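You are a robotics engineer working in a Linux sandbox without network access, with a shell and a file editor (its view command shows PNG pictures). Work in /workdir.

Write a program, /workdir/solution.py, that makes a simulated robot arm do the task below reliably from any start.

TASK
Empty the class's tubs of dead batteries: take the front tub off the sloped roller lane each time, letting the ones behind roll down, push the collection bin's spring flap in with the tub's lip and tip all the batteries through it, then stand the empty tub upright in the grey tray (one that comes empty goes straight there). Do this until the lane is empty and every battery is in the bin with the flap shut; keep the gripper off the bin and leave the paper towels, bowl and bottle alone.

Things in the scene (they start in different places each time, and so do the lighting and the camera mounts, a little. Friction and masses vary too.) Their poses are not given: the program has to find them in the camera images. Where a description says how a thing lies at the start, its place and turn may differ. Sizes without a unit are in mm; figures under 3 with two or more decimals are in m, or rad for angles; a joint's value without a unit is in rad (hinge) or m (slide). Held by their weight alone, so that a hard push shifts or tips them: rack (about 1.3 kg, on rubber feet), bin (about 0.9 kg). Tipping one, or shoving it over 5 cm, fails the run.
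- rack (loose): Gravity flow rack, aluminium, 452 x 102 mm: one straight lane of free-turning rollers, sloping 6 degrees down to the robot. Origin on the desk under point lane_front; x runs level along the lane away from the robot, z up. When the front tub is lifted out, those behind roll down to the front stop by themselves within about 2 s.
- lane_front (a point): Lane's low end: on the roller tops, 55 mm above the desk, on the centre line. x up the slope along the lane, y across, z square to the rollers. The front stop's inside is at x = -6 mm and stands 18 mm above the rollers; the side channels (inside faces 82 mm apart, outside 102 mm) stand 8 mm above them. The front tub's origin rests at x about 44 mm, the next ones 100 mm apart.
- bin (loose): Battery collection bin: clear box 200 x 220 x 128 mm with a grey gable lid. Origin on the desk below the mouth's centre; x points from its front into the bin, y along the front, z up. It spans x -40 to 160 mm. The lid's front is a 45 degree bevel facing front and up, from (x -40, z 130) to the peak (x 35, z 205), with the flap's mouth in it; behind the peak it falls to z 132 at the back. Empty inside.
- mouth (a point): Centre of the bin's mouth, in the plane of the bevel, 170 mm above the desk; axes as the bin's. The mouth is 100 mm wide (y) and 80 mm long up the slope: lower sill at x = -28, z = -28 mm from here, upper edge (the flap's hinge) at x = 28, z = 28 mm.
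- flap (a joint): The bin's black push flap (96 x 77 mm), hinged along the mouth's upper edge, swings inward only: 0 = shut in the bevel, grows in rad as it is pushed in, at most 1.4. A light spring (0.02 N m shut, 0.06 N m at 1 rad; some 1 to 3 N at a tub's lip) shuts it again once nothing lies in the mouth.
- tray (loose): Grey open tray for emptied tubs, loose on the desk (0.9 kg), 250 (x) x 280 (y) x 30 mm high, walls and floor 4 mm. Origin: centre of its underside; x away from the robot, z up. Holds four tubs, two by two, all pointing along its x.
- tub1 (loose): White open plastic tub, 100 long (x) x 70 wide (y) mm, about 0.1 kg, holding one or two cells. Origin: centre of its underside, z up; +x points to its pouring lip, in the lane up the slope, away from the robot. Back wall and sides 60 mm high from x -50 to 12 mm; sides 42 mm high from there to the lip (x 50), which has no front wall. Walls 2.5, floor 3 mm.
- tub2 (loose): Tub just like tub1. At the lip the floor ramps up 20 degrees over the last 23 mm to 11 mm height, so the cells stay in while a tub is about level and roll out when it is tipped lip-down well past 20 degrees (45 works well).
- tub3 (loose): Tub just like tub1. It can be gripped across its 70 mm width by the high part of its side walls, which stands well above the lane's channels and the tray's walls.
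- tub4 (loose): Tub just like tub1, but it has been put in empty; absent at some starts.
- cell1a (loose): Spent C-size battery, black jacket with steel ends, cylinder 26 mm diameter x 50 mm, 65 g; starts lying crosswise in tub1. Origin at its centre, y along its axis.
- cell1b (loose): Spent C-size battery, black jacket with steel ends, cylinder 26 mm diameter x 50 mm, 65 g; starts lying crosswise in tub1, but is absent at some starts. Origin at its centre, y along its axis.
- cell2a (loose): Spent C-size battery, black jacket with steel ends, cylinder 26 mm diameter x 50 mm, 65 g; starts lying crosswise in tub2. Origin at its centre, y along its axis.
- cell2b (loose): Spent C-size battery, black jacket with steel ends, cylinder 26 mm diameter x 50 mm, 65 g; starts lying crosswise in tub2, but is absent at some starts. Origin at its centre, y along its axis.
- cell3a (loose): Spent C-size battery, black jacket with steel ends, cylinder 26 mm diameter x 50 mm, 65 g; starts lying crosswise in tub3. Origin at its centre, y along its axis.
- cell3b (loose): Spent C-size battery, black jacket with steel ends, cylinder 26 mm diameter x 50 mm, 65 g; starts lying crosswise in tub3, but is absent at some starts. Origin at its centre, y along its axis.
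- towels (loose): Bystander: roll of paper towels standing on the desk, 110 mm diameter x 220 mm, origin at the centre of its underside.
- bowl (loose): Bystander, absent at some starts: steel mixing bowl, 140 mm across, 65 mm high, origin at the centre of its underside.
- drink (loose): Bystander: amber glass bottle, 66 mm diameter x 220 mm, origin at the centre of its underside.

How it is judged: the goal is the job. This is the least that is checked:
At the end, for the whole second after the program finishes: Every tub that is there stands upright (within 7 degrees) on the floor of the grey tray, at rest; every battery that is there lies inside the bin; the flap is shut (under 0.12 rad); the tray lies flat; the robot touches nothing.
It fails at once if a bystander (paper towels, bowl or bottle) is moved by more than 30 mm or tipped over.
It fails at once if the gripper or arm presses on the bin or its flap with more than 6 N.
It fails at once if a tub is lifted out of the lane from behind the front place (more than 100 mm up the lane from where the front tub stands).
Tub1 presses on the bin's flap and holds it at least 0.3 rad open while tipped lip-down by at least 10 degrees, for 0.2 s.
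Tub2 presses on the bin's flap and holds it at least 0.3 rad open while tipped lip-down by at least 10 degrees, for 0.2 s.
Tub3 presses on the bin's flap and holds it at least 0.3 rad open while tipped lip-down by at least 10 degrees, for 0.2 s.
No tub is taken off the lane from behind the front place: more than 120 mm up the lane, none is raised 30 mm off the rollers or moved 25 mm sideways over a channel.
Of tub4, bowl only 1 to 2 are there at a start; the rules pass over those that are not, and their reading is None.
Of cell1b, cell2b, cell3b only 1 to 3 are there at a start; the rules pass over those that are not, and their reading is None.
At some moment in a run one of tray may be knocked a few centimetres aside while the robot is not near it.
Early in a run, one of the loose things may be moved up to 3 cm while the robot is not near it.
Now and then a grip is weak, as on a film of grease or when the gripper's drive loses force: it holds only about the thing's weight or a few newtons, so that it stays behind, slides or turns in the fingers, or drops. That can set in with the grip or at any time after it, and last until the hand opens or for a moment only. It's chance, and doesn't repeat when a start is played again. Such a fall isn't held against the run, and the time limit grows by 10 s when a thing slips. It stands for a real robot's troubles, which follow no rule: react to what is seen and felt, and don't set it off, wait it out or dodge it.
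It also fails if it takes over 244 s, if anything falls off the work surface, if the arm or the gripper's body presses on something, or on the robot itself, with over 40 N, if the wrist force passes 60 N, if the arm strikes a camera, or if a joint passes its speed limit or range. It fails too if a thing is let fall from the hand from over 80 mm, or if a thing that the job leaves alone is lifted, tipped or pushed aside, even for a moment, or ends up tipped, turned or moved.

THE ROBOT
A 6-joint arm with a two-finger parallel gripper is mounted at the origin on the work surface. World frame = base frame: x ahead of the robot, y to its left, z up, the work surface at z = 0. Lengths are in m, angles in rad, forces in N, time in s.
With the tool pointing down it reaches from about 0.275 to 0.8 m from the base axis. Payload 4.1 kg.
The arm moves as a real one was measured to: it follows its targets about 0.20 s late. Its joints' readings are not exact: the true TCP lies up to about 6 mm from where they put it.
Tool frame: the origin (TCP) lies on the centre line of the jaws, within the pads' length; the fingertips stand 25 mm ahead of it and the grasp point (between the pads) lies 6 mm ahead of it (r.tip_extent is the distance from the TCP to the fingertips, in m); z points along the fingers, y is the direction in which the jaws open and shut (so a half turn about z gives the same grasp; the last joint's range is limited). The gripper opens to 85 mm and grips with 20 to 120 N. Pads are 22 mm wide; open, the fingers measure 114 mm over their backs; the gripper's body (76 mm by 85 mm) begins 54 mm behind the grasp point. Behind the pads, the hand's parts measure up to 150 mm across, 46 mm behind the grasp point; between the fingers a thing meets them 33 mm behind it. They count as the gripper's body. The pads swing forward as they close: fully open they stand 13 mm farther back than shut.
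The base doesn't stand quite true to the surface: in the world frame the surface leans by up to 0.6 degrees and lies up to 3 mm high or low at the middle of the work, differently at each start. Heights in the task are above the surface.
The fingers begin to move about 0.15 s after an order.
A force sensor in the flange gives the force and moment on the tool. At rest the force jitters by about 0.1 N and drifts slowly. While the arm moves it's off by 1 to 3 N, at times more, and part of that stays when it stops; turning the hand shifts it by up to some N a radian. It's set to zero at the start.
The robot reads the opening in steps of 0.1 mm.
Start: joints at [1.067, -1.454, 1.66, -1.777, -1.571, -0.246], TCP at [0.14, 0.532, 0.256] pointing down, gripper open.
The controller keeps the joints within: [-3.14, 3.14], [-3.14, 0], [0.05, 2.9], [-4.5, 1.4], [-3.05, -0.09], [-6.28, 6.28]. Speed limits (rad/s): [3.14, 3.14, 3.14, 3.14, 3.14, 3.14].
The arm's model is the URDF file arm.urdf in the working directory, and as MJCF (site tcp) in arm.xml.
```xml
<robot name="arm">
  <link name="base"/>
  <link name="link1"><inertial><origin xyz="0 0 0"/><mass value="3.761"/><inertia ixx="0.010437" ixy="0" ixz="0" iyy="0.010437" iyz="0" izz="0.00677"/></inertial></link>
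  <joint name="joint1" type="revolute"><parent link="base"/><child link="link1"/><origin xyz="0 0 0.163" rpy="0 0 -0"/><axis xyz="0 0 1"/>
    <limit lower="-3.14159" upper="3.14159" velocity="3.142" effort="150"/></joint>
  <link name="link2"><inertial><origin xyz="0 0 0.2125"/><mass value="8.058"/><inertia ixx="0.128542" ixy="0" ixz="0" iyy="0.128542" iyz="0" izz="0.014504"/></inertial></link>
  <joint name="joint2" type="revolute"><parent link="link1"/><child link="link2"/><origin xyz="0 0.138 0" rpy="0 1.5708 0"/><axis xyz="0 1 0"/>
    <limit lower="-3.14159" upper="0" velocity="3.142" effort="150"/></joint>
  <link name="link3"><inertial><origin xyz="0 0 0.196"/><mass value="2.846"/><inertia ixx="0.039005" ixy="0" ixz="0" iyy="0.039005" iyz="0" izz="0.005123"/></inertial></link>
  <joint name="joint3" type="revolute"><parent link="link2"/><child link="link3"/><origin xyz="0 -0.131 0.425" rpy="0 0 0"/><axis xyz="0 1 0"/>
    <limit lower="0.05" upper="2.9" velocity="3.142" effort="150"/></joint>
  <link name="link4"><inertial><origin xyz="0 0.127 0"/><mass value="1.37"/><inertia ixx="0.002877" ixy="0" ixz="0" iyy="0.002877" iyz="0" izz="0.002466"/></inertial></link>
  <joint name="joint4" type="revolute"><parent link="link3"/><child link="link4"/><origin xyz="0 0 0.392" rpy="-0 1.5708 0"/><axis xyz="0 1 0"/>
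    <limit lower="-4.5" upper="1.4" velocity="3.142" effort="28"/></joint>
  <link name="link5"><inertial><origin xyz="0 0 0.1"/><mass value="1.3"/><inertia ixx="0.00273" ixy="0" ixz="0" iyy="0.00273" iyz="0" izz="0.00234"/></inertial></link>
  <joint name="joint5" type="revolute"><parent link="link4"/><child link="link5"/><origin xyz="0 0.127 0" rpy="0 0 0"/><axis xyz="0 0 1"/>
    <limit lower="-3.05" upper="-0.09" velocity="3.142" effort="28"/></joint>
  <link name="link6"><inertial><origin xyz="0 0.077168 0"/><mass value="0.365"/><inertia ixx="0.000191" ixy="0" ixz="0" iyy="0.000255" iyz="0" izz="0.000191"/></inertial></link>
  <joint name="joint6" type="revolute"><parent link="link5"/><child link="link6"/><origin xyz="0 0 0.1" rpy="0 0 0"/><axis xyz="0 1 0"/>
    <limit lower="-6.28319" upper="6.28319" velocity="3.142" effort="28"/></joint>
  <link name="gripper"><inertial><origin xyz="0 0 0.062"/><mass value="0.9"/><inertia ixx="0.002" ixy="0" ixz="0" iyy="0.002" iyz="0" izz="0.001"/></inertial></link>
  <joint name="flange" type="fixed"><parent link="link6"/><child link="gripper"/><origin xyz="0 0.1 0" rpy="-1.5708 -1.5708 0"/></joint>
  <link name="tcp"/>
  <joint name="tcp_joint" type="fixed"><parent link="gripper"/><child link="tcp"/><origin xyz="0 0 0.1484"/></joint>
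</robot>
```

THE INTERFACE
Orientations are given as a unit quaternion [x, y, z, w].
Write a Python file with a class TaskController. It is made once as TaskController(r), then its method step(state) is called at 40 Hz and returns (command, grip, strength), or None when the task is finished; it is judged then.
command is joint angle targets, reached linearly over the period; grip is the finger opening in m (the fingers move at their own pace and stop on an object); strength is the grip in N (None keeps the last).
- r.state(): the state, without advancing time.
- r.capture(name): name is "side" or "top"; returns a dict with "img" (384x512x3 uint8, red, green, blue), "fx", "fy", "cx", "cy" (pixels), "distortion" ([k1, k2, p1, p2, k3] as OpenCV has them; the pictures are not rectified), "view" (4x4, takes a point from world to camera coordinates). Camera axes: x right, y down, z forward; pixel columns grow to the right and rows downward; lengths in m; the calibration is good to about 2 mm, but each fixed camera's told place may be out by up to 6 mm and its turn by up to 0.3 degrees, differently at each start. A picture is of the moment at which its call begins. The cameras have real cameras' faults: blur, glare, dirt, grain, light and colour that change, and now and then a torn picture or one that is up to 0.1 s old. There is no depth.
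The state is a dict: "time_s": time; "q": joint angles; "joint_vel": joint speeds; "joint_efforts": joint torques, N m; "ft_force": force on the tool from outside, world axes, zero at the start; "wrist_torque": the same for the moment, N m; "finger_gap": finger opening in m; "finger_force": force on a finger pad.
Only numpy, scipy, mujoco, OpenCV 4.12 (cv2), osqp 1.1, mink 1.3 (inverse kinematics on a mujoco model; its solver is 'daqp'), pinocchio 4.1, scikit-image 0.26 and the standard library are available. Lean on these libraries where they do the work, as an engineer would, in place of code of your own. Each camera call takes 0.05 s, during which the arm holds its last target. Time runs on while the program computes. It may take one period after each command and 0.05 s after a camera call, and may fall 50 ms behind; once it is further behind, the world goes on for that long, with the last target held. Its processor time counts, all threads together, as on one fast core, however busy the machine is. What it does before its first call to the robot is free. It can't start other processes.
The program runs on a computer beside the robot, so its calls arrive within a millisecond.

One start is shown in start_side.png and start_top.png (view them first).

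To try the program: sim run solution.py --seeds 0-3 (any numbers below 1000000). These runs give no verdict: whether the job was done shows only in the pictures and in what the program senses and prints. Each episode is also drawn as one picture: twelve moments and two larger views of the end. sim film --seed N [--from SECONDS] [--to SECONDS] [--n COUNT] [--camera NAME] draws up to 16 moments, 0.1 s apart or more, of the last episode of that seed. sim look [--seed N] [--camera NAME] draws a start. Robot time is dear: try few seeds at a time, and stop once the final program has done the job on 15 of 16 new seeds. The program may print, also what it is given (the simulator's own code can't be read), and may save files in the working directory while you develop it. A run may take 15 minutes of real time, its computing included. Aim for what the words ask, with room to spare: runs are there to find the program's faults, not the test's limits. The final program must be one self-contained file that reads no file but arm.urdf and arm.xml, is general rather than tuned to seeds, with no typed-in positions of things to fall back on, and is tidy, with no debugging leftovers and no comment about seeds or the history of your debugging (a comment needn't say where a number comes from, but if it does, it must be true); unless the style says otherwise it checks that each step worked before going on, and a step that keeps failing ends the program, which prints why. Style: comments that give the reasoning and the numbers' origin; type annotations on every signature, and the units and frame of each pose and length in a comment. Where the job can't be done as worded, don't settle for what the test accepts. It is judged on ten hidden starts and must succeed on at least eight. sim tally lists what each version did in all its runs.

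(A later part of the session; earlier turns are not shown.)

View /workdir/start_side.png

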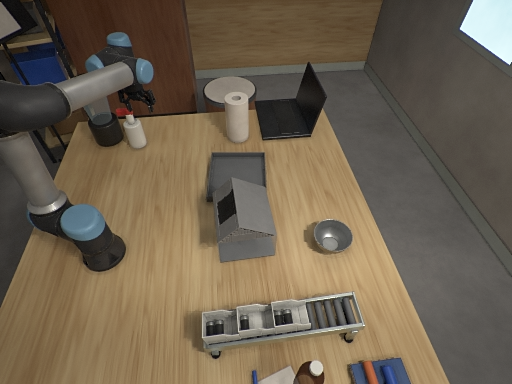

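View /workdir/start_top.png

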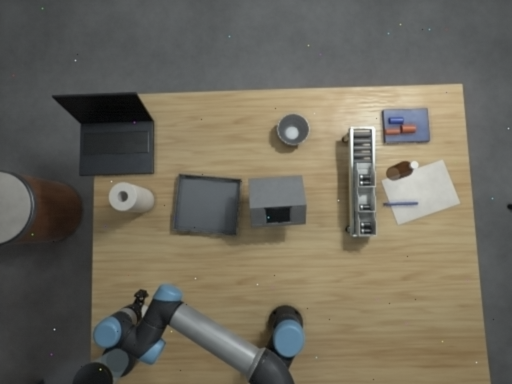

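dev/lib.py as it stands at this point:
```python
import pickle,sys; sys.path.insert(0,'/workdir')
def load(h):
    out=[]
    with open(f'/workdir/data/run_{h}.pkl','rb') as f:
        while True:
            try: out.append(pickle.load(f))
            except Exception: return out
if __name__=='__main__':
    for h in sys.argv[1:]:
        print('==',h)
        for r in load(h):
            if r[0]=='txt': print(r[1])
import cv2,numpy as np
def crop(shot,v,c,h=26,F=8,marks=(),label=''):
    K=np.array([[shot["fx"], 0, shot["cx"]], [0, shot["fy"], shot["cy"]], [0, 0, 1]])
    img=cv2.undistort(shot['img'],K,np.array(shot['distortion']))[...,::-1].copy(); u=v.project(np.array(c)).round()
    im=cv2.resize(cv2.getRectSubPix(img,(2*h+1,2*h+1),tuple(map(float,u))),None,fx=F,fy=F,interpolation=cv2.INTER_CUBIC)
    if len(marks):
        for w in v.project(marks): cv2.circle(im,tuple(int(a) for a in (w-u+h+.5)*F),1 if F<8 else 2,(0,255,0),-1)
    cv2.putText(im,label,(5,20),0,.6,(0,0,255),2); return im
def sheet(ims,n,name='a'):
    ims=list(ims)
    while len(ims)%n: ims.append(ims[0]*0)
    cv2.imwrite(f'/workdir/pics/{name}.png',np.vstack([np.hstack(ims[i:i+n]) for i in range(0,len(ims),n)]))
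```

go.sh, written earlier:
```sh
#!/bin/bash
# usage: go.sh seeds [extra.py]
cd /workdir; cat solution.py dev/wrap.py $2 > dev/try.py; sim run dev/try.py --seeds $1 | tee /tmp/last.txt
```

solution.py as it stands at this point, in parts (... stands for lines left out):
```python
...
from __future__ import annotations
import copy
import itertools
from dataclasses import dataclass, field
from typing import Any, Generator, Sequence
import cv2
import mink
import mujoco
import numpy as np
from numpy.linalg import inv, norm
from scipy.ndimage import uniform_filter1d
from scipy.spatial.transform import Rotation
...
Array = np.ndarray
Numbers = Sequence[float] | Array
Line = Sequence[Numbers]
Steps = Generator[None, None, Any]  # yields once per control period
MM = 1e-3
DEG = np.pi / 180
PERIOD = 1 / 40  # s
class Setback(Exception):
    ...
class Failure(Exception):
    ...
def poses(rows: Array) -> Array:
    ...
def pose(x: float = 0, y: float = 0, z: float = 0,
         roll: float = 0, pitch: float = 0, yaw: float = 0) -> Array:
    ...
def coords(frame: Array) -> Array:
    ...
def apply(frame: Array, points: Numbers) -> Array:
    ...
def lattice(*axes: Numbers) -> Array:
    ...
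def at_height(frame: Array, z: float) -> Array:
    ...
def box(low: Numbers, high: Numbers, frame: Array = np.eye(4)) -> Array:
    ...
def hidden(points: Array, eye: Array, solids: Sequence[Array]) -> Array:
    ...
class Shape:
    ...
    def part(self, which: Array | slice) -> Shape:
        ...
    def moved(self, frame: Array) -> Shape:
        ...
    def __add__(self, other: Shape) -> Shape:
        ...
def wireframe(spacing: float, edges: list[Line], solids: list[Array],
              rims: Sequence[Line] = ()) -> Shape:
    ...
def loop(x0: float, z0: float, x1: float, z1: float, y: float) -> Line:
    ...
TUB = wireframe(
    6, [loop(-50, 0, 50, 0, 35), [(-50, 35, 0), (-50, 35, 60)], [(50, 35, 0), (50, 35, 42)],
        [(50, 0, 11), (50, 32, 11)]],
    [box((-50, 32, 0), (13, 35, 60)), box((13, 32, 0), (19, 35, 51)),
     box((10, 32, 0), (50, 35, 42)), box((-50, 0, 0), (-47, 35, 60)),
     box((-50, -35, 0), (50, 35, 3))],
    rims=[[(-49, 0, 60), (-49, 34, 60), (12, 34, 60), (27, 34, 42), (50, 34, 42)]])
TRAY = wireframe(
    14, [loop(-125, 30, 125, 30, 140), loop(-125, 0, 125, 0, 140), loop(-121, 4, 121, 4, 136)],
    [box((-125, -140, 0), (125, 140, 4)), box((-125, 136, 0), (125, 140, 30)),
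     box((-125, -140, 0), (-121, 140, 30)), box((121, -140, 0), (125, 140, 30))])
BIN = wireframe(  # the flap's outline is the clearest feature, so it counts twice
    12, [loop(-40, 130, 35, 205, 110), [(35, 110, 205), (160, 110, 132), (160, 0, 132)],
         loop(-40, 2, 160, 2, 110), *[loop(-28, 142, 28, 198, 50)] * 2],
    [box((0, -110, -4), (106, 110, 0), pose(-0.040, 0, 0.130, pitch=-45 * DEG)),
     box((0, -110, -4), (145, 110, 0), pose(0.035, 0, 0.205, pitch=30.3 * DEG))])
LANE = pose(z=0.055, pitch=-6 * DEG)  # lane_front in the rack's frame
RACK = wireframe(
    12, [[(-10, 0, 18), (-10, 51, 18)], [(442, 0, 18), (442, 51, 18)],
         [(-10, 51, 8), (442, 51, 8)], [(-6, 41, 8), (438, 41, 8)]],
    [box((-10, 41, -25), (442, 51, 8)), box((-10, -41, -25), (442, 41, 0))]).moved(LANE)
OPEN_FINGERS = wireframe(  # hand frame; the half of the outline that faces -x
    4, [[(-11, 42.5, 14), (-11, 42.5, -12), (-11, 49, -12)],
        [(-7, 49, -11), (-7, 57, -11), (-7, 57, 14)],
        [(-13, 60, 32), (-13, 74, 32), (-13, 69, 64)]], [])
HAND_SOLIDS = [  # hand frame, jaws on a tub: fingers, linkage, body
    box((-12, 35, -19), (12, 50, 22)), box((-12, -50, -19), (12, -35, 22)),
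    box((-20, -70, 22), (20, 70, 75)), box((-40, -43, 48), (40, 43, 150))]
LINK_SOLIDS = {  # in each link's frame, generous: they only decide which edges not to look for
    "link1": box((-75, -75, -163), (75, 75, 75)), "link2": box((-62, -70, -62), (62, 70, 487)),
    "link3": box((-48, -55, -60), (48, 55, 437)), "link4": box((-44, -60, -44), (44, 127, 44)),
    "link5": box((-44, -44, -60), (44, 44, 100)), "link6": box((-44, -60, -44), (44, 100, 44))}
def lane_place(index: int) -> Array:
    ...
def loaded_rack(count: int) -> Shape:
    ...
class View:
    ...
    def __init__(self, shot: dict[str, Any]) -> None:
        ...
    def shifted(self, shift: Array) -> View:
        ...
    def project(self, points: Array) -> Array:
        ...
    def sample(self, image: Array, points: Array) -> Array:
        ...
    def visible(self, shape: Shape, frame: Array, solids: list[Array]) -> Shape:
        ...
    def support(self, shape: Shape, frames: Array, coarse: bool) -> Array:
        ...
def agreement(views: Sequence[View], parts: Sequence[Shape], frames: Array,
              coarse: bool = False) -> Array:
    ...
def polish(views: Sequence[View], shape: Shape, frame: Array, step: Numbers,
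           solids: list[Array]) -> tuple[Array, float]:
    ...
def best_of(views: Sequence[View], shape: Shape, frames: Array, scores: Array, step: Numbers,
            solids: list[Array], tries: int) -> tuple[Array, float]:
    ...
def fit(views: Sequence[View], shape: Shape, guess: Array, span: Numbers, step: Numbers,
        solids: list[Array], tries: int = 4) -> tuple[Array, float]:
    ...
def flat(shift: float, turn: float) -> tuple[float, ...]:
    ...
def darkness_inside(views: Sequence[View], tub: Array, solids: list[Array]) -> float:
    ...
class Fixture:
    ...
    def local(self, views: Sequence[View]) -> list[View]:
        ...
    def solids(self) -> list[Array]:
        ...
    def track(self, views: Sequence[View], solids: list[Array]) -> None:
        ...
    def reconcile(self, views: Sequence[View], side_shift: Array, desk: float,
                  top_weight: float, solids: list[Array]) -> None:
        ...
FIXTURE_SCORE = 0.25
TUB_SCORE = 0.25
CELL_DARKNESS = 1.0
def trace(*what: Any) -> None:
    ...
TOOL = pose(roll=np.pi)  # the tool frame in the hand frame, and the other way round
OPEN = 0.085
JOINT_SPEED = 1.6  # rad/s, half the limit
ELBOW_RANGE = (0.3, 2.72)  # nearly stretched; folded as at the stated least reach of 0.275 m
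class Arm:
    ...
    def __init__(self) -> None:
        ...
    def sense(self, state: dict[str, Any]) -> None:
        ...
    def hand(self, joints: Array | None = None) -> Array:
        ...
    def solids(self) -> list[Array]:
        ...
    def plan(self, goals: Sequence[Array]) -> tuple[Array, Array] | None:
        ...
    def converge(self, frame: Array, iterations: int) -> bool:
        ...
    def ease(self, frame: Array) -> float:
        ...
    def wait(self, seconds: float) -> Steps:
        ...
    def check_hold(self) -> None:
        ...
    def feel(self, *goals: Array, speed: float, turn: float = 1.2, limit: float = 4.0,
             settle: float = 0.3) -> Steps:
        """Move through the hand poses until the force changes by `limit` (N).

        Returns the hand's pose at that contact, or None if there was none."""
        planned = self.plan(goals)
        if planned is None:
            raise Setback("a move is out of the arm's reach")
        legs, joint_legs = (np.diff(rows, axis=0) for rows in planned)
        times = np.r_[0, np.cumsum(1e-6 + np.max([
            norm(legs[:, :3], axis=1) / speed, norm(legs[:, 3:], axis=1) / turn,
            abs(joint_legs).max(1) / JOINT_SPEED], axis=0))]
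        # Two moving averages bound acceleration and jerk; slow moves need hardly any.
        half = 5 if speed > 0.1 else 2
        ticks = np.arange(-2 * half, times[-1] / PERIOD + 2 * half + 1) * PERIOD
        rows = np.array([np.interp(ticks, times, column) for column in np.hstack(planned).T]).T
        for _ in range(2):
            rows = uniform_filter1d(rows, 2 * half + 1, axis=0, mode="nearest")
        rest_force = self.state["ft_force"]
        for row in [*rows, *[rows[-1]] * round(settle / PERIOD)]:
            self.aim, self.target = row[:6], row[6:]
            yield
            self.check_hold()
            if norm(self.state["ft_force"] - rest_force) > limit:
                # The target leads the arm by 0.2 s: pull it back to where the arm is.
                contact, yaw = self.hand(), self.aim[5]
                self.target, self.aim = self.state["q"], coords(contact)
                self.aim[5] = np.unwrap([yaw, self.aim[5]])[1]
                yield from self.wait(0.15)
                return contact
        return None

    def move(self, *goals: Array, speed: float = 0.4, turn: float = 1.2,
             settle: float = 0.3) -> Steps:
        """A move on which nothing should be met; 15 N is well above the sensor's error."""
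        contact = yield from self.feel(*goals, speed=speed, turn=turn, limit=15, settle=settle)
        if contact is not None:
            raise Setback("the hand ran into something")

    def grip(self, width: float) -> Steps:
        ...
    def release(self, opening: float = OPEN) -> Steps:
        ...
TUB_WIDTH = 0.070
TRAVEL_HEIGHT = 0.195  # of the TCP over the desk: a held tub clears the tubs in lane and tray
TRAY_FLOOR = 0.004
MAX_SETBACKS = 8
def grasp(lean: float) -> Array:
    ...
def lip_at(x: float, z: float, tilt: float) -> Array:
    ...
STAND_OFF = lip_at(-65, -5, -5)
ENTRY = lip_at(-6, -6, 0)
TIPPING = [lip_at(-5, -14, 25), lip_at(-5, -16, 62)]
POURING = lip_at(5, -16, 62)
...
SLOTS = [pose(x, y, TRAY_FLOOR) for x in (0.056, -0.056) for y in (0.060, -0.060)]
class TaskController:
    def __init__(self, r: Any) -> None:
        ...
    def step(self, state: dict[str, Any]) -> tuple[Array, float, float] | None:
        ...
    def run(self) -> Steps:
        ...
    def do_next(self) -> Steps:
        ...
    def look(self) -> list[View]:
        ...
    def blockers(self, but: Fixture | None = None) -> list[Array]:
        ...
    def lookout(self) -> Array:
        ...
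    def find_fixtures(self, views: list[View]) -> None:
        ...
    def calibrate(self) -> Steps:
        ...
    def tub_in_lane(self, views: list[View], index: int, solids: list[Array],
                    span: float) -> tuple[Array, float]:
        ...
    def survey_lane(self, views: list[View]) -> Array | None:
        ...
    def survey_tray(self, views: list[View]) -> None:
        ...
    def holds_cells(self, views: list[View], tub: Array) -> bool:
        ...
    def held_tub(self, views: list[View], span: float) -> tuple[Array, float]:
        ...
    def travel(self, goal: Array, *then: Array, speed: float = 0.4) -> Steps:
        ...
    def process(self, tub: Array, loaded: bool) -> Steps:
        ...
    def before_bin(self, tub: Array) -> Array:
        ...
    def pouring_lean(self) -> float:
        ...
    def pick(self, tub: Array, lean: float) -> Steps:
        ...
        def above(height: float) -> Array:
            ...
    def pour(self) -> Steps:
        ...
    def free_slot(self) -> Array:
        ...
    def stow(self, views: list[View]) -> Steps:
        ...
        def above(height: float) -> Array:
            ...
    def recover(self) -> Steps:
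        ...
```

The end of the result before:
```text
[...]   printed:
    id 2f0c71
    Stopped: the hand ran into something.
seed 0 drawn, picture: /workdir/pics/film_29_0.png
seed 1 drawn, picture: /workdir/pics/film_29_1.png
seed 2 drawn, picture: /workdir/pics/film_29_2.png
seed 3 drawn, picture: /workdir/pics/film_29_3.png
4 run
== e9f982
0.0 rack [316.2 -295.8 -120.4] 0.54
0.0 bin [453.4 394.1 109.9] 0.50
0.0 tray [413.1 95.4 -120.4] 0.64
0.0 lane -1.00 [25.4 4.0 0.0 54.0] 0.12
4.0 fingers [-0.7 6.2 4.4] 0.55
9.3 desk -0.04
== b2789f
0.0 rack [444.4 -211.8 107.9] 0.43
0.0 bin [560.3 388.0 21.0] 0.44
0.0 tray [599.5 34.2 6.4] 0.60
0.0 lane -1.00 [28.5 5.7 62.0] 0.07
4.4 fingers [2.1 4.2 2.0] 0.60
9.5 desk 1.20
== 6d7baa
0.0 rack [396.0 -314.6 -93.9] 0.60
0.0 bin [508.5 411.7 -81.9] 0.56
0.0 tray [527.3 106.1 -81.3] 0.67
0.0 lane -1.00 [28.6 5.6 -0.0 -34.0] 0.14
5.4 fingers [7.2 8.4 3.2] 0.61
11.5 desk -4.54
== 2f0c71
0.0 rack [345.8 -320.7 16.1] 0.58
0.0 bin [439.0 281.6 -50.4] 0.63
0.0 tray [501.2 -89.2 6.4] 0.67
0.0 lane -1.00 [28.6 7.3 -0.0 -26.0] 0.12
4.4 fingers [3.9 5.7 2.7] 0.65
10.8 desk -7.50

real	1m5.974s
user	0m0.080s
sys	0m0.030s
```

```bash
cd /workdir; python - <<'E'
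s=open('solution.py').read()
a=s.index("        rest_force = self.state"); b=s.index("    def move(self")
s=s[:a]+'''        rest_force, trail = self.state["ft_force"], [self.state["q"]]
        for row in [*rows, *[rows[-1]] * round(settle / PERIOD)]:
            self.aim, self.target = row[:6], row[6:]
            yield
            self.check_hold()
            if norm(self.state["ft_force"] - rest_force) > limit:
                # The target leads the arm by 0.2 s: pull it back to just short of the contact.
                contact, self.target = self.hand(), trail[-3:][0]
                self.aim = coords(self.hand(self.target))
                self.aim[5] = np.unwrap([row[5], self.aim[5]])[1]
                yield from self.wait(0.25)
                return contact
            trail.append(self.state["q"])
        return None

'''+s[b:]
open('solution.py','w').write(s)
E
time dev/go.sh 0-3 dev/extra.py; python dev/lib.py $(grep -oP 'id \K\w+' /tmp/last.txt)
```

```text
seed 0: ran (101.69 s, 4.52 s of it while the program computed)
  peaks (forces smoothed over 0.04 s; joint_speed as a share of its limit): {'wrist_N': 29.66, 'joint_speed': 0.51}
  printed:
    id e9f982
    25 s: the tub has shifted in the fingers.
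    47 s: the tub has shifted in the fingers.
    70 s: the tub has shifted in the fingers.
    Done: the lane is empty and every tub stands empty in the tray.
seed 1: ran (170.61 s, 5.21 s of it while the program computed)
  peaks (forces smoothed over 0.04 s; joint_speed as a share of its limit): {'wrist_N': 21.61, 'joint_speed': 0.51}
  printed:
    id b2789f
    21 s: the tub has shifted in the fingers.
    40 s: the tub has shifted in the fingers.
    58 s: the tub has shifted in the fingers.
    77 s: the tub has shifted in the fingers.
    95 s: the tub has shifted in the fingers.
    114 s: the tub has shifted in the fingers.
    132 s: the tub has shifted in the fingers.
    151 s: the tub has shifted in the fingers.
    169 s: the tub has shifted in the fingers.
    Stopped: too many setbacks, the last: the tub has shifted in the fingers.
seed 2: ran (108.78 s, 3.93 s of it while the program computed)
  peaks (forces smoothed over 0.04 s; joint_speed as a share of its limit): {'wrist_N': 20.46, 'joint_speed': 0.51}
  printed:
    id 6d7baa
    52 s: the tub has shifted in the fingers.
    102 s: the hand ran into something.
    Stopped: the hand ran into something.
seed 3: ran (181.31 s, 5.71 s of it while the program computed)
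  peaks (forces smoothed over 0.04 s; joint_speed as a share of its limit): {'wrist_N': 26.99, 'joint_speed': 0.5}
  printed:
    id 2f0c71
    22 s: the tub has shifted in the fingers.
    129 s: no firm grip (58 mm, 0 N).
    137 s: no firm grip (58 mm, 0 N).
    144 s: no firm grip (58 mm, 0 N).
    151 s: no firm grip (58 mm, 0 N).
    158 s: no firm grip (58 mm, 0 N).
    166 s: no firm grip (58 mm, 0 N).
    173 s: no firm grip (58 mm, 0 N).
    180 s: no firm grip (58 mm, 0 N).
    Stopped: too many setbacks, the last: no firm grip (58 mm, 0 N).
seed 0 drawn, picture: /workdir/pics/film_33_0.png
seed 1 drawn, picture: /workdir/pics/film_33_1.png
seed 2 drawn, picture: /workdir/pics/film_33_2.png
seed 3 drawn, picture: /workdir/pics/film_33_3.png
4 run
== e9f982
0.0 rack [316.2 -295.8 -120.4] 0.54
0.0 bin [453.4 394.1 109.9] 0.50
0.0 tray [413.1 95.4 -120.4] 0.64
0.0 lane -1.00 [25.4 4.0 0.0 54.0] 0.12
5.0 fingers [-0.7 6.2 4.4] 0.55
10.3 desk -0.04
11.0 rack [316.6 -304.2 -0.0 -125.3] [-0.7 6.2 4.4 4.7 12.8]
11.0 bin [457.0 390.0 -0.0 110.3] [-5.0 1.8 4.4 4.3 4.4]
11.0 tray [415.7 90.7 -0.0 -121.2] [-3.9 1.4 4.4 3.2 4.8]
11.0 lane 0.00 [-0.0 0.6 0.0 18.0] 0.64
11.0 lane 1.00 [0.0 0.8 -0.0 -0.0 10.0] 0.58
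11.0 lane 2.00 [0.0 -0.6 0.0 -0.0 -4.0] 0.57
11.0 lane 3.00 [-0.4 0.6 -0.0 -0.0 6.0] 0.50
12.3 rack [-0.0 0.3 -0.0] 0.60
12.3 lane 0.00 [-0.4 0.4 -0.0 -0.0 18.0] 0.63
12.3 lane 1.00 [-0.0 0.6 -0.0 10.0] 0.56
12.3 lane 2.00 [-0.2 -0.8 -0.0 6.0] 0.56
12.3 lane 3.00 [-0.6 0.4 0.0 -0.0 4.0] 0.51
12.3 tray [0.6 2.5] 0.66
12.3 darkness 2.02
12.3 pick [360.0 -309.0 59.5 -2.1 -104.7 -105.2] 10.00
18.6 LIFTED [-0.9 -5.0 -0.0 -0.0 0.0] 0.41
18.6 LIFTED [-3.3 0.0 -0.0 0.0] 0.35
21.5 bin [-0.0] 0.55
21.5 held [-2.7 2.9 -5.2] 0.00 0.48
24.9 held [-13.0 0.6 1.7] 16.04 0.35
27.1 tray [-0.6 0.5 -0.0] 0.65
28.8 tray [1.0 -0.8 -2.5] 0.65
31.8 floor 4.70
35.4 rack [-0.3 -0.9 2.5] 0.61
35.4 lane 0.00 [0.0 1.0 0.0 0.0 20.0] 0.63
35.4 lane 1.00 [0.0 -0.8 0.0 0.0 -2.0] 0.57
35.4 lane 2.00 [-0.2 0.2 0.0 0.0 2.0] 0.50
35.4 lane 3.00 [-2.9 -6.9 0.0 34.0] 0.15
35.4 tray [-0.4 0.6 5.0] 0.66
35.4 in tray [57.0 59.0 4.0 -10.0] 0.42
35.4 darkness 0.70
35.4 darkness 2.05
35.4 pick [360.1 -309.2 59.6 -2.1 -104.7 -102.7] 10.00
44.0 bin [-0.4 -0.0 -0.0] 0.54
44.0 held [-0.2 0.4 -0.6] -0.29 0.47
47.3 held [-12.0 0.3 2.3] 15.76 0.36
49.4 tray [18.2 -42.0 5.0] 0.65
49.4 in tray [53.7 68.3 4.0 -25.0] 0.42
51.5 tray [1.2 0.9 0.0] 0.66
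54.5 floor 4.64
57.7 rack [-0.0 -0.9 5.0] 0.64
57.7 lane 0.00 [0.2 -0.6 -0.0 6.0] 0.61
57.7 lane 1.00 [0.4 0.2 -0.0 -0.0 -6.0] 0.54
57.7 lane 2.00 [3.4 -6.8 0.0 64.0] 0.15
57.7 lane 3.00 [3.8 -7.8 22.0] 0.16
57.7 tray [0.0 -1.3 -0.0] 0.67
57.7 in tray [52.5 68.9 4.0 -20.0] 0.43
57.7 in tray [57.8 -58.1 4.0 5.0] 0.39
57.7 darkness 0.64
57.7 darkness 0.49
57.7 darkness 2.30
57.7 pick [359.9 -311.5 59.6 -0.9 -104.7 -108.8] 10.00
66.2 bin [-0.0 -0.0] 0.54
66.2 held [0.5 -1.8 1.5] -0.86 0.45
69.5 held [-12.7 1.4 1.4] 15.76 0.35
71.7 tray [-1.2 0.3 0.0] 0.65
71.7 in tray [53.8 68.3 4.0 -20.0] 0.43
71.7 in tray [58.7 -58.3 4.0 0.0] 0.39
75.3 tray [1.2 -0.4 -2.5] 0.68
78.2 floor 4.66
82.6 rack [0.9 -0.0 0.0] 0.67
82.6 lane 0.00 [0.1 -0.0 -0.0 -4.0] 0.58
82.6 lane 1.00 [8.4 0.2 -0.0 -66.0] 0.15
82.6 lane 2.00 [-11.9 -0.6 -0.0 -62.0] 0.20
82.6 lane 3.00 [3.0 -7.8 -0.0 28.0] 0.15
82.6 tray [-0.0 0.8 2.5] 0.66
82.6 in tray [59.4 68.4 4.0 10.0] 0.45
82.6 in tray [58.1 -58.6 4.0 -5.0] 0.40
82.6 in tray [-53.8 61.8 4.0 -3136.6] 0.46
82.6 darkness 0.62
82.6 darkness 0.43
82.6 darkness 0.85
82.6 darkness 0.60
82.6 pick [359.8 -310.8 59.5 -0.3 -104.7 -114.8] 5.00
91.2 bin [0.3 0.3 -2.5] 0.55
91.2 held [0.3 1.4 1.4] -0.86 0.47
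91.2 tray [-0.9 0.0 -2.5] 0.65
91.2 in tray [60.5 67.9 4.0 25.0] 0.43
91.2 in tray [58.8 -58.3 4.0 10.0] 0.43
91.2 in tray [-52.8 61.8 4.0 -3136.6] 0.42
93.4 tray [1.5 -0.1 7.5] 0.65
96.7 floor 1.32
99.9 rack [-1.2 -0.0 0.0] 0.71
99.9 lane 0.00 [11.6 0.4 -0.0 0.0 -12.0] 0.20
99.9 lane 1.00 [8.0 1.0 0.0 -86.0] 0.19
99.9 lane 2.00 [-10.2 -0.5 0.0 -72.0] 0.20
99.9 lane 3.00 [4.6 -7.4 -0.0 30.0] 0.15
99.9 tray [-0.6 -0.3 -7.5] 0.65
99.9 in tray [59.3 68.7 4.0 10.0] 0.46
99.9 in tray [58.1 -58.0 4.0 10.0] 0.42
99.9 in tray [-53.4 62.4 4.0 -3136.6] 0.48
99.9 in tray [-53.8 -58.5 4.0 30.0] 0.44
99.9 darkness 0.63
99.9 darkness 0.43
99.9 darkness 0.85
99.9 darkness 0.48
== b2789f
0.0 rack [444.4 -211.8 107.9] 0.42
0.0 bin [560.3 388.0 21.0] 0.44
0.0 tray [598.5 31.5 3.5] 0.60
0.0 lane -1.00 [28.5 5.7 62.0] 0.07
4.8 fingers [2.1 4.2 2.0] 0.60
10.0 desk 1.20
10.7 rack [442.8 -217.1 1.2 102.2] [2.1 4.2 2.0 -3.1 23.0]
10.7 bin [557.5 389.5 1.2 17.3] [3.2 -7.9 2.0 -1.2 12.0]
10.7 tray [596.3 23.1 1.2 9.5] [3.0 -8.5 2.0 -0.9 12.6]
10.7 lane 0.00 [0.8 -1.0 0.0 0.0 -2.0] 0.65
10.7 lane 1.00 [0.6 1.4 0.0 0.0 -4.0] 0.59
10.7 lane 2.00 [-1.2 0.2 -0.0 -8.0] 0.57
10.7 lane 3.00 [-0.4 -2.4 -70.0] 0.12
12.0 rack [0.6 -0.0 0.0] 0.59
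12.0 lane 0.00 [0.2 -1.0 0.0 -2.0] 0.58
12.0 lane 1.00 [-0.0 1.4 0.0 0.0 -4.0] 0.58
12.0 lane 2.00 [-1.8 0.1 -0.0 -8.0] 0.57
12.0 lane 3.00 [4.5 -1.5 0.0 -78.0] 0.12
12.0 tray [0.1 -0.6 0.0] 0.68
12.0 darkness 1.98
12.0 pick [487.2 -213.6 60.8 -0.6 -104.7 108.3] 25.00
18.3 LIFTED [0.1 -5.5 -0.0 -0.0 0.0] 0.36
18.3 LIFTED [-1.0 -6.8 0.0 -0.0 0.0] 0.35
21.0 bin [0.0 0.0 -0.0] 0.54
21.0 held [17.5 0.7 4.3] -0.29 0.33
22.2 tray [0.6 -2.5] 0.66
24.2 tray [-0.6 0.0] 0.64
27.5 floor 2.10
30.8 rack [0.0 1.5 -7.5] 0.62
30.8 lane 0.00 [0.2 0.2 -0.0 14.0] 0.57
30.8 lane 1.00 [0.4 -0.4 0.0 -0.0 2.0] 0.59
30.8 lane 2.00 [-4.0 -12.3 0.0 164.0] 0.12
30.8 lane 3.00 [-3.9 -0.6 -0.0 -86.0] 0.15
30.8 tray [0.3 0.3 2.5] 0.67
30.8 in tray [32.8 63.2 4.0 -35.0] 0.44
30.8 darkness 1.41
30.8 pick [629.0 86.2 5.2 -25.5] 25.00
39.7 bin [0.0 0.0 -0.0] 0.54
39.7 held [17.7 3.5 -1.1] 0.29 0.37
40.8 tray [-27.3 -31.8 -5.0] 0.62
42.9 tray [0.3 0.3 -2.5] 0.60
46.2 floor -1.77
49.5 rack [-0.6 -0.3 -0.0] 0.60
49.5 lane 0.00 [0.3 0.6 -0.0 0.0 16.0] 0.57
49.5 lane 1.00 [0.8 -0.4 -0.0 -4.0] 0.58
49.5 lane 2.00 [-8.0 -11.2 -0.0 118.0] 0.10
49.5 lane 3.00 [-2.9 -0.4 0.0 -80.0] 0.15
49.5 tray [-0.0 0.6 2.5] 0.65
49.5 in tray [39.0 61.2 4.0 -5.0] 0.44
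49.5 darkness 1.74
49.5 pick [608.8 53.0 5.2 -0.5] 25.00
58.3 bin [0.0 0.0 -0.0] 0.54
58.3 held [17.7 3.5 -0.5] -1.15 0.36
59.5 tray [0.4 -0.7 -2.5] 0.63
61.5 tray [-0.6 0.3 2.5] 0.59
64.8 floor -1.05
68.1 rack [-0.0 -0.0] 0.60
68.1 lane 0.00 [0.2 0.4 -0.0 0.0 6.0] 0.57
68.1 lane 1.00 [0.9 -0.4 -0.0 -0.0 2.0] 0.58
68.1 lane 2.00 [-6.0 -11.9 -0.0 162.0] 0.10
68.1 lane 3.00 [-3.1 -0.3 -0.0 -82.0] 0.15
68.1 tray [0.3 0.3 0.0] 0.65
68.1 in tray [38.1 61.8 4.0 -10.0] 0.44
68.1 darkness 1.59
68.1 pick [607.9 53.5 5.2 -5.5] 25.00
76.9 bin [0.0 0.0 -0.0] 0.54
76.9 held [17.4 3.1 -0.1] -0.86 0.36
78.0 tray [0.3 -0.4 0.0] 0.63
79.9 tray [-0.6 -2.8 -2.5] 0.59
83.3 floor -0.92
86.5 rack [-0.0] 0.60
86.5 lane 0.00 [0.8 0.4 -0.0 12.0] 0.57
86.5 lane 1.00 [0.8 -0.4 0.0 -4.0] 0.58
86.5 lane 2.00 [-8.1 -11.6 0.0 122.0] 0.10
86.5 lane 3.00 [-2.9 -0.4 0.0 -80.0] 0.15
86.5 tray [-0.0 0.9 -0.0] 0.66
86.5 in tray [39.9 61.2 4.0 15.0] 0.45
86.5 darkness 1.41
86.5 pick [609.6 50.5 5.2 17.0] 25.00
95.3 bin [0.0 0.0 -0.0] 0.54
95.3 held [17.8 1.3 0.7] -0.29 0.37
96.5 tray [-0.0 0.9 2.5] 0.65
98.5 tray [0.0 0.6 -7.5] 0.61
101.8 floor -0.31
105.0 rack [-0.0 -0.0] 0.60
105.0 lane 0.00 [0.1 0.2 -0.0 -0.0 6.0] 0.57
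105.0 lane 1.00 [0.8 -0.4 -0.0 -4.0] 0.58
105.0 lane 2.00 [-5.4 -12.0 0.0 146.0] 0.11
105.0 lane 3.00 [-2.9 -0.3 0.0 -82.0] 0.15
105.0 tray [0.3 0.3 7.5] 0.65
105.0 in tray [38.7 63.2 4.0 -5.0] 0.45
105.0 darkness 1.52
105.0 pick [608.6 54.4 5.2 -0.5] 25.00
113.7 bin [0.0 0.0 -0.0] 0.54
113.7 held [17.6 0.9 2.5] -0.29 0.37
114.8 tray [0.3 0.2 -2.5] 0.63
116.8 tray [-0.6 0.6 0.0] 0.60
120.0 floor 1.42
123.3 rack [-0.0] 0.60
123.3 lane 0.00 [0.1 0.2 0.0 -0.0 6.0] 0.57
123.3 lane 1.00 [0.9 -0.4 0.0 -0.0 -2.0] 0.58
123.3 lane 2.00 [-8.2 -10.8 -0.0 108.0] 0.10
123.3 lane 3.00 [-2.9 -0.4 0.0 -80.0] 0.15
123.3 tray [0.3 -0.3 2.5] 0.64
123.3 in tray [37.6 64.4 4.0 5.0] 0.47
123.3 darkness 1.48
123.3 pick [607.5 56.0 5.2 9.5] 25.00
132.2 bin [0.0 0.0 -0.0] 0.54
132.2 held [17.6 2.7 -0.1] -0.57 0.37
133.4 tray [0.0 -0.4 -2.5] 0.63
135.4 tray [-0.3 0.3 2.5] 0.59
138.8 floor -1.00
142.1 rack [-0.0 -0.0] 0.60
142.1 lane 0.00 [0.5 0.4 -0.0 -0.0 6.0] 0.57
142.1 lane 1.00 [0.7 -0.4 -0.0 -0.0 -2.0] 0.58
142.1 lane 2.00 [-6.0 -11.9 -0.0 162.0] 0.11
142.1 lane 3.00 [-3.1 -0.4 -0.0 -84.0] 0.15
142.1 tray [0.0 0.0 -0.0] 0.64
142.1 in tray [38.5 63.2 4.0 5.0] 0.46
142.1 darkness 1.37
142.1 pick [608.2 54.7 5.2 9.5] 25.00
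150.7 bin [0.0 0.0 -0.0] 0.54
150.7 held [18.0 3.7 -2.3] 0.29 0.37
151.8 tray [0.3 -0.1 -2.5] 0.63
153.8 tray [-0.6 0.0 2.5] 0.60
157.3 floor -3.11
160.5 rack [-0.0] 0.60
160.5 lane 0.00 [0.5 0.4 -0.0 -0.0 6.0] 0.57
160.5 lane 1.00 [0.8 -0.4 -0.0 -4.0] 0.58
160.5 lane 2.00 [-4.6 -12.4 -0.0 160.0] 0.10
160.5 lane 3.00 [-2.5 -0.4 -0.0 -80.0] 0.15
160.5 tray [0.3 0.3 0.0] 0.65
160.5 in tray [38.1 61.6 4.0 -20.0] 0.46
160.5 darkness 1.77
160.5 pick [607.8 53.3 5.2 -15.5] 25.00
169.2 bin [0.0 0.0 -0.0] 0.54
169.2 held [17.6 3.1 0.3] -0.86 0.35
== 6d7baa
0.0 rack [396.0 -314.6 -93.9] 0.60
0.0 bin [508.5 411.7 -81.9] 0.56
0.0 tray [527.3 106.1 -81.3] 0.67
0.0 lane -1.00 [28.6 5.6 -0.0 -34.0] 0.14
4.8 fingers [7.1 8.5 3.3] 0.61
11.0 desk -4.54
11.7 rack [388.8 -323.4 -4.5 -95.4] [7.1 8.5 3.3 7.7 9.1]
11.7 bin [506.0 410.1 -4.5 -88.7] [1.6 6.4 3.3 5.6 2.0]
11.7 tray [523.7 101.9 -4.5 -85.0] [3.1 6.5 3.3 4.1 2.0]
11.7 lane 0.00 [-0.8 -0.2 0.0 0.0 -0.0] 0.63
11.7 lane 1.00 [0.8 0.8 0.0 0.0 -2.0] 0.61
11.7 lane 2.00 [0.1 0.8 -0.0 -0.0 -6.0] 0.57
11.7 lane 3.00 [-1.4 0.2 -0.0 0.0 -0.0] 0.52
12.9 rack [0.2 0.3 0.0] 0.59
12.9 lane 0.00 [-1.2 -0.6 -0.0 -4.0] 0.62
12.9 lane 1.00 [0.7 0.6 0.0 -0.0 -6.0] 0.60
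12.9 lane 2.00 [0.1 0.6 -0.0 -0.0 -6.0] 0.57
12.9 lane 3.00 [-1.4 0.0 -0.0 -0.0] 0.52
12.9 tray [0.0 -0.3 2.5] 0.67
12.9 darkness 2.28
12.9 pick [431.1 -327.6 54.9 0.3 -104.7 -98.4] 10.00
19.1 LIFTED [0.9 -1.6 0.0 0.0 -0.0] 0.50
19.1 LIFTED [2.5 -0.3 -0.0 0.0 -0.0] 0.39
22.2 bin [-0.3 -0.3 2.5] 0.59
22.2 held [-1.9 3.8 -4.4] 1.43 0.56
25.6 held [-5.2 4.3 -2.3] 6.30 0.50
30.9 held [1.4 1.1 -1.0] 2.01 0.53
30.9 bin [0.3 -0.0] 0.59
30.9 tray [0.0 0.3 2.5] 0.67
33.1 tray [0.3 -0.6 -5.0] 0.64
36.1 floor 3.99
39.8 rack [-0.3 0.3 0.0] 0.61
39.8 lane 0.00 [-1.2 0.6 0.0 -0.0 10.0] 0.59
39.8 lane 1.00 [1.0 0.0 0.0 -6.0] 0.61
39.8 lane 2.00 [0.0 -0.0 -0.0 0.0] 0.53
39.8 lane 3.00 [3.3 0.6 -0.0 28.0] 0.15
39.8 tray [-0.3 0.6 5.0] 0.67
39.8 in tray [56.5 62.0 4.0 0.0] 0.43
39.8 darkness 0.56
39.8 darkness 2.64
39.8 pick [430.9 -326.1 54.9 -1.5 -104.7 -81.3] 10.00
48.6 bin [0.0 0.3 -2.5] 0.58
48.6 held [1.0 0.9 -1.4] 0.86 0.52
51.9 held [-5.1 5.9 -18.1] 4.58 0.50
53.8 tray [33.3 -18.3 2.5] 0.67
53.8 in tray [49.2 66.5 4.0 -40.0] 0.43
56.2 tray [0.3 0.0] 0.67
59.8 floor -5.88
63.2 rack [-0.6 0.0 -2.5] 0.63
63.2 lane 0.00 [-0.6 0.2 0.0 6.0] 0.61
63.2 lane 1.00 [1.6 0.2 -0.0 -2.0] 0.55
63.2 lane 2.00 [7.8 0.6 -0.0 -86.0] 0.16
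63.2 lane 3.00 [1.9 1.7 0.0 18.0] 0.16
63.2 tray [-0.0 2.5] 0.66
63.2 in tray [49.5 66.7 4.0 -25.0] 0.45
63.2 in tray [43.0 -61.5 4.0 -10.0] 0.41
63.2 darkness 0.51
63.2 darkness 0.53
63.2 darkness 3.02
63.2 pick [431.0 -326.8 55.0 -0.6 -104.7 -91.8] 10.00
72.0 bin [0.0 0.3 -0.0] 0.59
72.0 held [0.6 0.4 -0.0] 2.01 0.54
75.3 held [-7.7 3.5 -2.3] 6.30 0.51
80.8 held [-0.4 -0.8 0.2] 1.72 0.56
80.8 bin [-0.0 -0.3 -0.0] 0.59
80.8 tray [-0.3 -2.5] 0.66
80.8 in tray [49.3 67.1 4.0 -25.0] 0.45
80.8 in tray [43.0 -61.3 4.0 -10.0] 0.42
82.7 tray [-0.6 -0.3 5.0] 0.65
85.8 floor 4.00
89.4 rack [0.6 -0.3 2.5] 0.66
89.4 lane 0.00 [-0.0 0.0] 0.57
89.4 lane 1.00 [4.0 1.5 -0.0 -0.0 -10.0] 0.20
89.4 lane 2.00 [-8.4 0.8 0.0 -8.0] 0.18
89.4 lane 3.00 [1.8 1.3 -0.0 14.0] 0.18
89.4 tray [0.9 0.6 -5.0] 0.67
89.4 in tray [48.9 66.9 4.0 -25.0] 0.49
89.4 in tray [42.9 -61.3 4.0 -15.0] 0.41
89.4 in tray [-57.5 62.4 4.0 40.0] 0.49
89.4 darkness 0.54
89.4 darkness 0.53
89.4 darkness 0.52
89.4 darkness 0.68
89.4 pick [432.2 -327.3 55.1 -1.5 -104.7 -81.3] 5.00
98.2 bin [-0.0 0.0 -0.0] 0.59
98.2 held [-1.9 0.2 -0.1] 1.72 0.56
98.2 tray [-2.5] 0.67
98.2 in tray [48.7 66.9 4.0 -25.0] 0.49
98.2 in tray [43.2 -61.3 4.0 -10.0] 0.41
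98.2 in tray [-57.8 62.2 4.0 40.0] 0.49
100.4 tray [0.0 0.3 -0.0] 0.67
103.9 tray [-0.3 -0.6 5.0] 0.67
103.9 in tray [49.4 66.7 4.0 -30.0] 0.48
103.9 in tray [43.9 -61.2 4.0 -10.0] 0.43
103.9 in tray [-57.3 63.1 4.0 35.0] 0.48
106.0 tray [-0.0 0.9 -7.5] 0.67
== 2f0c71
0.0 rack [345.8 -320.7 16.1] 0.58
0.0 bin [438.9 281.6 -52.5] 0.63
0.0 tray [501.2 -89.2 6.4] 0.67
0.0 lane -1.00 [28.6 7.3 -0.0 -26.0] 0.12
4.3 fingers [3.9 5.5 2.5] 0.65
10.8 desk -7.42
11.5 rack [342.3 -325.3 -7.4 17.6] [3.9 5.5 2.5 2.0 2.8]
11.5 bin [436.6 282.8 -7.4 -56.3] [3.1 3.5 2.5 0.8 2.1]
11.5 tray [499.3 -92.5 -7.4 6.0] [1.7 5.4 2.5 2.2 0.1]
11.5 lane 0.00 [-0.0 0.6 0.0 -4.0] 0.63
11.5 lane 1.00 [0.2 -1.0 0.0 -0.0 4.0] 0.61
11.5 lane 2.00 [-0.2 1.0 0.0 -6.0] 0.59
11.5 lane 3.00 [-0.6 2.0 -0.0 -2.0] 0.51
12.7 rack [0.0] 0.58
12.7 lane 0.00 [0.8 0.0 -6.0] 0.62
12.7 lane 1.00 [0.2 -1.0 0.0 -0.0 4.0] 0.60
12.7 lane 2.00 [-0.2 0.8 -0.0 -6.0] 0.58
12.7 lane 3.00 [-0.6 2.0 -0.0 -0.0 -4.0] 0.51
12.7 tray [0.3 0.6 -2.5] 0.67
12.7 darkness 2.51
12.7 pick [386.0 -323.8 52.2 -0.5 -104.7 22.6] 10.00
19.0 LIFTED [2.5 -7.8 -0.0 -0.0 0.0] 0.55
19.0 LIFTED [2.4 0.5 0.0 -0.0 0.0] 0.38
21.7 bin [0.0 -0.0 0.0] 0.64
21.7 held [0.8 -2.5 -17.5] -3.15 0.54
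22.9 tray [-0.0 0.3 -0.0] 0.66
25.1 tray [0.2 -0.0 5.0] 0.61
28.2 floor 0.79
31.6 rack [-0.0 -0.6 2.5] 0.60
31.6 lane 0.00 [0.2 -0.4 0.0 -4.0] 0.62
31.6 lane 1.00 [0.1 0.8 -0.0 -8.0] 0.61
31.6 lane 2.00 [-0.2 0.8 0.0 -4.0] 0.52
31.6 lane 3.00 [11.9 -4.9 -0.0 74.0] 0.17
31.6 tray [0.3 -0.0 -7.5] 0.66
31.6 in tray [56.4 61.8 4.0 25.0] 0.48
31.6 darkness 1.58
31.6 pick [556.4 -29.8 -3.4 26.0] 10.00
40.7 bin [0.0 -0.0 0.0] 0.64
40.7 held [-1.0 -2.3 -1.3] -2.58 0.55
44.1 held [2.9 0.6 -0.8] -1.15 0.51
48.6 held [-0.5 1.0 -1.5] -2.29 0.54
48.6 bin [0.0 -0.0 2.5] 0.64
48.6 tray [-46.9 -5.1 -2.5] 0.67
50.8 tray [2.1 0.6 2.5] 0.63
54.1 floor 0.13
57.4 rack [0.3 0.0] 0.62
57.4 lane 0.00 [-0.2 -0.6 0.0 0.0 -0.0] 0.64
57.4 lane 1.00 [-0.2 0.8 0.0 -8.0] 0.62
57.4 lane 2.00 [-0.5 1.2 0.0 -6.0] 0.52
57.4 lane 3.00 [11.5 -5.3 -0.0 68.0] 0.17
57.4 tray [-1.8 0.6 -2.5] 0.66
57.4 in tray [57.8 58.0 4.0 25.0] 0.47
57.4 darkness 0.65
57.4 darkness 2.09
57.4 pick [385.9 -325.8 52.1 -1.4 -104.7 33.1] 10.00
65.8 bin [-0.2 -0.0 -5.0] 0.64
65.8 held [-0.5 -0.4 -3.7] -1.43 0.54
69.1 held [0.2 2.0 3.4] 0.86 0.48
73.9 held [-0.2 1.0 -0.2] -0.86 0.55
73.9 bin [0.0 0.3 0.0] 0.64
73.9 tray [-0.0 0.0 0.0] 0.66
73.9 in tray [58.0 57.6 4.0 20.0] 0.47
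76.3 tray [1.8 0.9 5.0] 0.64
79.4 floor 2.52
82.5 rack [-0.3 0.3 -2.5] 0.63
82.5 lane 0.00 [0.2 0.6 0.0 6.0] 0.62
82.5 lane 1.00 [0.2 0.6 0.0 -0.0 2.0] 0.55
82.5 lane 2.00 [5.0 -4.5 -0.0 74.0] 0.16
82.5 lane 3.00 [11.7 -4.9 0.0 78.0] 0.17
82.5 tray [-1.2 -0.3 -2.5] 0.66
82.5 in tray [57.3 56.9 4.0 15.0] 0.50
82.5 in tray [57.6 -61.4 4.0 10.0] 0.52
82.5 darkness 0.67
82.5 darkness 0.53
82.5 darkness 2.59
82.5 pick [386.1 -324.3 52.2 -0.7 -104.7 24.6] 10.00
91.1 bin [0.3 -0.0 5.0] 0.64
91.1 held [-0.0 1.8 -1.0] -1.72 0.54
94.5 held [-5.3 0.3 1.5] 0.00 0.47
99.8 held [-0.4 -1.6 -4.1] -1.72 0.55
99.8 bin [-0.2 -0.0 -5.0] 0.64
99.8 tray [-1.0 -1.6 0.0] 0.66
99.8 in tray [58.3 58.6 4.0 15.0] 0.50
99.8 in tray [58.0 -59.8 4.0 15.0] 0.51
101.9 tray [0.9 -0.5 5.0] 0.64
104.8 floor 7.15
108.0 rack [0.9 0.3 -0.0] 0.64
108.0 lane 0.00 [0.2 0.2 0.0 10.0] 0.56
108.0 lane 1.00 [2.0 0.2 -0.0 -34.0] 0.19
108.0 lane 2.00 [-6.1 -6.0 -0.0 68.0] 0.15
108.0 lane 3.00 [10.9 -5.0 -0.0 78.0] 0.17
108.0 tray [0.3 0.9 -5.0] 0.66
108.0 in tray [57.1 57.9 4.0 15.0] 0.51
108.0 in tray [56.8 -60.2 4.0 15.0] 0.52
108.0 in tray [-57.0 56.2 4.0 45.0] 0.48
108.0 darkness 0.68
108.0 darkness 0.51
108.0 darkness 0.59
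108.0 darkness 0.64
108.0 pick [387.0 -324.4 52.2 -1.6 -104.7 32.7] 5.00
116.3 bin [0.0 -0.0 0.0] 0.64
116.3 held [0.4 -1.6 2.5] -3.15 0.54
116.3 tray [0.3 0.9 2.5] 0.67
116.3 in tray [56.9 56.9 4.0 15.0] 0.52
116.3 in tray [56.3 -61.2 4.0 15.0] 0.51
116.3 in tray [-57.4 55.4 4.0 35.0] 0.47
118.6 tray [0.3 0.6 -2.5] 0.66
121.8 floor 0.45
124.8 rack [-0.6 -0.9 2.5] 0.69
124.8 lane 0.00 [5.4 0.7 -22.0] 0.26
124.8 lane 1.00 [12.7 1.4 0.0 -34.0] 0.19
124.8 lane 2.00 [4.5 -4.6 -0.0 76.0] 0.15
124.8 lane 3.00 [11.4 -5.3 0.0 72.0] 0.17
124.8 tray [5.0] 0.66
124.8 in tray [57.0 56.1 4.0 10.0] 0.52
124.8 in tray [56.3 -61.8 4.0 15.0] 0.53
124.8 in tray [-57.6 55.1 4.0 30.0] 0.49
124.8 in tray [-55.2 -62.6 4.0 25.0] 0.51
124.8 darkness 0.68
124.8 darkness 0.47
124.8 darkness 0.56
124.8 darkness 0.59
124.8 darkness 1.27
124.8 pick [391.9 -331.0 52.8 1.3 -104.7 8.0] 10.00
131.9 rack [-0.3 -0.0] 0.69
131.9 lane 0.00 [5.4 0.9 0.0 -24.0] 0.26
131.9 lane 1.00 [12.8 1.5 0.0 -34.0] 0.18
131.9 lane 2.00 [-5.5 -5.4 -0.0 62.0] 0.15
131.9 lane 3.00 [11.3 -4.9 0.0 72.0] 0.17
131.9 tray [0.0 -0.3 0.0] 0.66
131.9 in tray [57.0 56.5 4.0 15.0] 0.52
131.9 in tray [56.2 -61.6 4.0 15.0] 0.53
131.9 in tray [-57.8 55.3 4.0 30.0] 0.49
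131.9 in tray [-55.0 -62.4 4.0 25.0] 0.50
131.9 darkness 0.66
131.9 darkness 0.48
131.9 darkness 0.53
131.9 darkness 0.59
131.9 darkness 1.35
131.9 pick [391.8 -331.1 52.7 1.4 -104.7 7.0] 10.00
139.2 rack [-0.6 -0.0] 0.69
139.2 lane 0.00 [6.0 0.9 -0.0 -26.0] 0.26
139.2 lane 1.00 [13.6 1.5 0.0 -30.0] 0.18
139.2 lane 2.00 [-4.9 -5.2 -0.0 66.0] 0.15
139.2 lane 3.00 [12.1 -4.7 0.0 78.0] 0.17
139.2 tray [0.3 -2.5] 0.67
139.2 in tray [56.8 56.3 4.0 15.0] 0.52
139.2 in tray [56.4 -61.8 4.0 15.0] 0.54
139.2 in tray [-57.8 54.9 4.0 35.0] 0.50
139.2 in tray [-55.0 -62.6 4.0 25.0] 0.51
139.2 darkness 0.67
139.2 darkness 0.50
139.2 darkness 0.57
139.2 darkness 0.59
139.2 darkness 1.38
139.2 pick [392.0 -331.1 52.8 -0.3 -104.7 23.1] 10.00
146.3 rack [0.0 -0.0] 0.69
146.3 lane 0.00 [6.0 1.1 -0.0 -26.0] 0.26
146.3 lane 1.00 [13.9 -4.9 -0.0 78.0] 0.17
146.3 lane 2.00 [6.2 -4.4 0.0 82.0] 0.15
146.3 lane 3.00 [12.1 -4.7 0.0 78.0] 0.17
146.3 tray [-0.3 2.5] 0.66
146.3 in tray [57.0 56.5 4.0 15.0] 0.51
146.3 in tray [56.3 -61.8 4.0 15.0] 0.53
146.3 in tray [-57.8 55.3 4.0 30.0] 0.49
146.3 in tray [-55.2 -62.4 4.0 25.0] 0.50
146.3 darkness 0.66
146.3 darkness 0.49
146.3 darkness 0.53
146.3 darkness 0.60
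146.3 darkness 1.41
146.3 pick [392.3 -330.9 52.9 -0.6 -104.7 26.1] 10.00
153.5 rack [0.6 -0.0] 0.69
153.5 lane 0.00 [5.2 0.9 -0.0 -20.0] 0.26
153.5 lane 1.00 [13.2 1.5 0.0 -36.0] 0.18
153.5 lane 2.00 [4.4 -4.6 -0.0 74.0] 0.15
153.5 lane 3.00 [11.5 -4.7 -0.0 74.0] 0.17
153.5 tray [0.0] 0.67
153.5 in tray [57.0 56.5 4.0 15.0] 0.52
153.5 in tray [56.2 -61.5 4.0 15.0] 0.53
153.5 in tray [-57.6 55.5 4.0 35.0] 0.49
153.5 in tray [-55.0 -62.4 4.0 25.0] 0.50
153.5 darkness 0.65
153.5 darkness 0.49
153.5 darkness 0.56
153.5 darkness 0.59
153.5 darkness 1.42
153.5 pick [392.3 -331.1 52.8 -1.2 -104.7 31.1] 10.00
160.9 rack [-0.0] 0.69
160.9 lane 0.00 [5.4 0.9 0.0 -18.0] 0.26
160.9 lane 1.00 [12.6 1.5 -0.0 -34.0] 0.18
160.9 lane 2.00 [-5.3 -5.2 -0.0 66.0] 0.15
160.9 lane 3.00 [11.7 -4.5 -0.0 72.0] 0.16
160.9 tray [0.0] 0.67
160.9 in tray [57.0 56.5 4.0 15.0] 0.52
160.9 in tray [56.2 -61.5 4.0 15.0] 0.53
160.9 in tray [-57.8 55.3 4.0 30.0] 0.49
160.9 in tray [-55.0 -62.4 4.0 25.0] 0.50
160.9 darkness 0.66
160.9 darkness 0.47
160.9 darkness 0.54
160.9 darkness 0.60
160.9 darkness 1.37
160.9 pick [391.9 -331.1 52.8 0.3 -104.7 17.1] 10.00
168.2 rack [-0.0] 0.69
168.2 lane 0.00 [5.4 0.9 0.0 -24.0] 0.26
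168.2 lane 1.00 [12.6 1.3 0.0 -32.0] 0.18
168.2 lane 2.00 [4.6 -4.4 -0.0 76.0] 0.15
168.2 lane 3.00 [11.5 -5.1 0.0 70.0] 0.17
168.2 tray [0.0] 0.67
168.2 in tray [57.0 56.5 4.0 15.0] 0.51
168.2 in tray [56.2 -61.5 4.0 15.0] 0.53
168.2 in tray [-57.8 55.3 4.0 30.0] 0.50
168.2 in tray [-55.0 -62.4 4.0 25.0] 0.50
168.2 darkness 0.66
168.2 darkness 0.48
168.2 darkness 0.54
168.2 darkness 0.60
168.2 darkness 1.41
168.2 pick [392.4 -331.0 52.8 -1.8 -104.7 37.2] 10.00
175.5 rack [-0.0] 0.69
175.5 lane 0.00 [5.4 1.1 -22.0] 0.26
175.5 lane 1.00 [12.6 1.5 -34.0] 0.18
175.5 lane 2.00 [3.2 -4.1 -0.0 64.0] 0.15
175.5 lane 3.00 [10.9 -5.2 -0.0 66.0] 0.17
175.5 tray [0.0] 0.66
175.5 in tray [57.0 56.5 4.0 15.0] 0.52
175.5 in tray [56.2 -61.5 4.0 15.0] 0.53
175.5 in tray [-57.8 55.3 4.0 30.0] 0.49
175.5 in tray [-55.0 -62.4 4.0 25.0] 0.50
175.5 darkness 0.65
175.5 darkness 0.47
175.5 darkness 0.54
175.5 darkness 0.58
175.5 darkness 1.33
175.5 pick [391.9 -330.9 52.8 0.5 -104.7 15.0] 10.00

real	11m7.513s
user	0m0.079s
sys	0m0.042s
```

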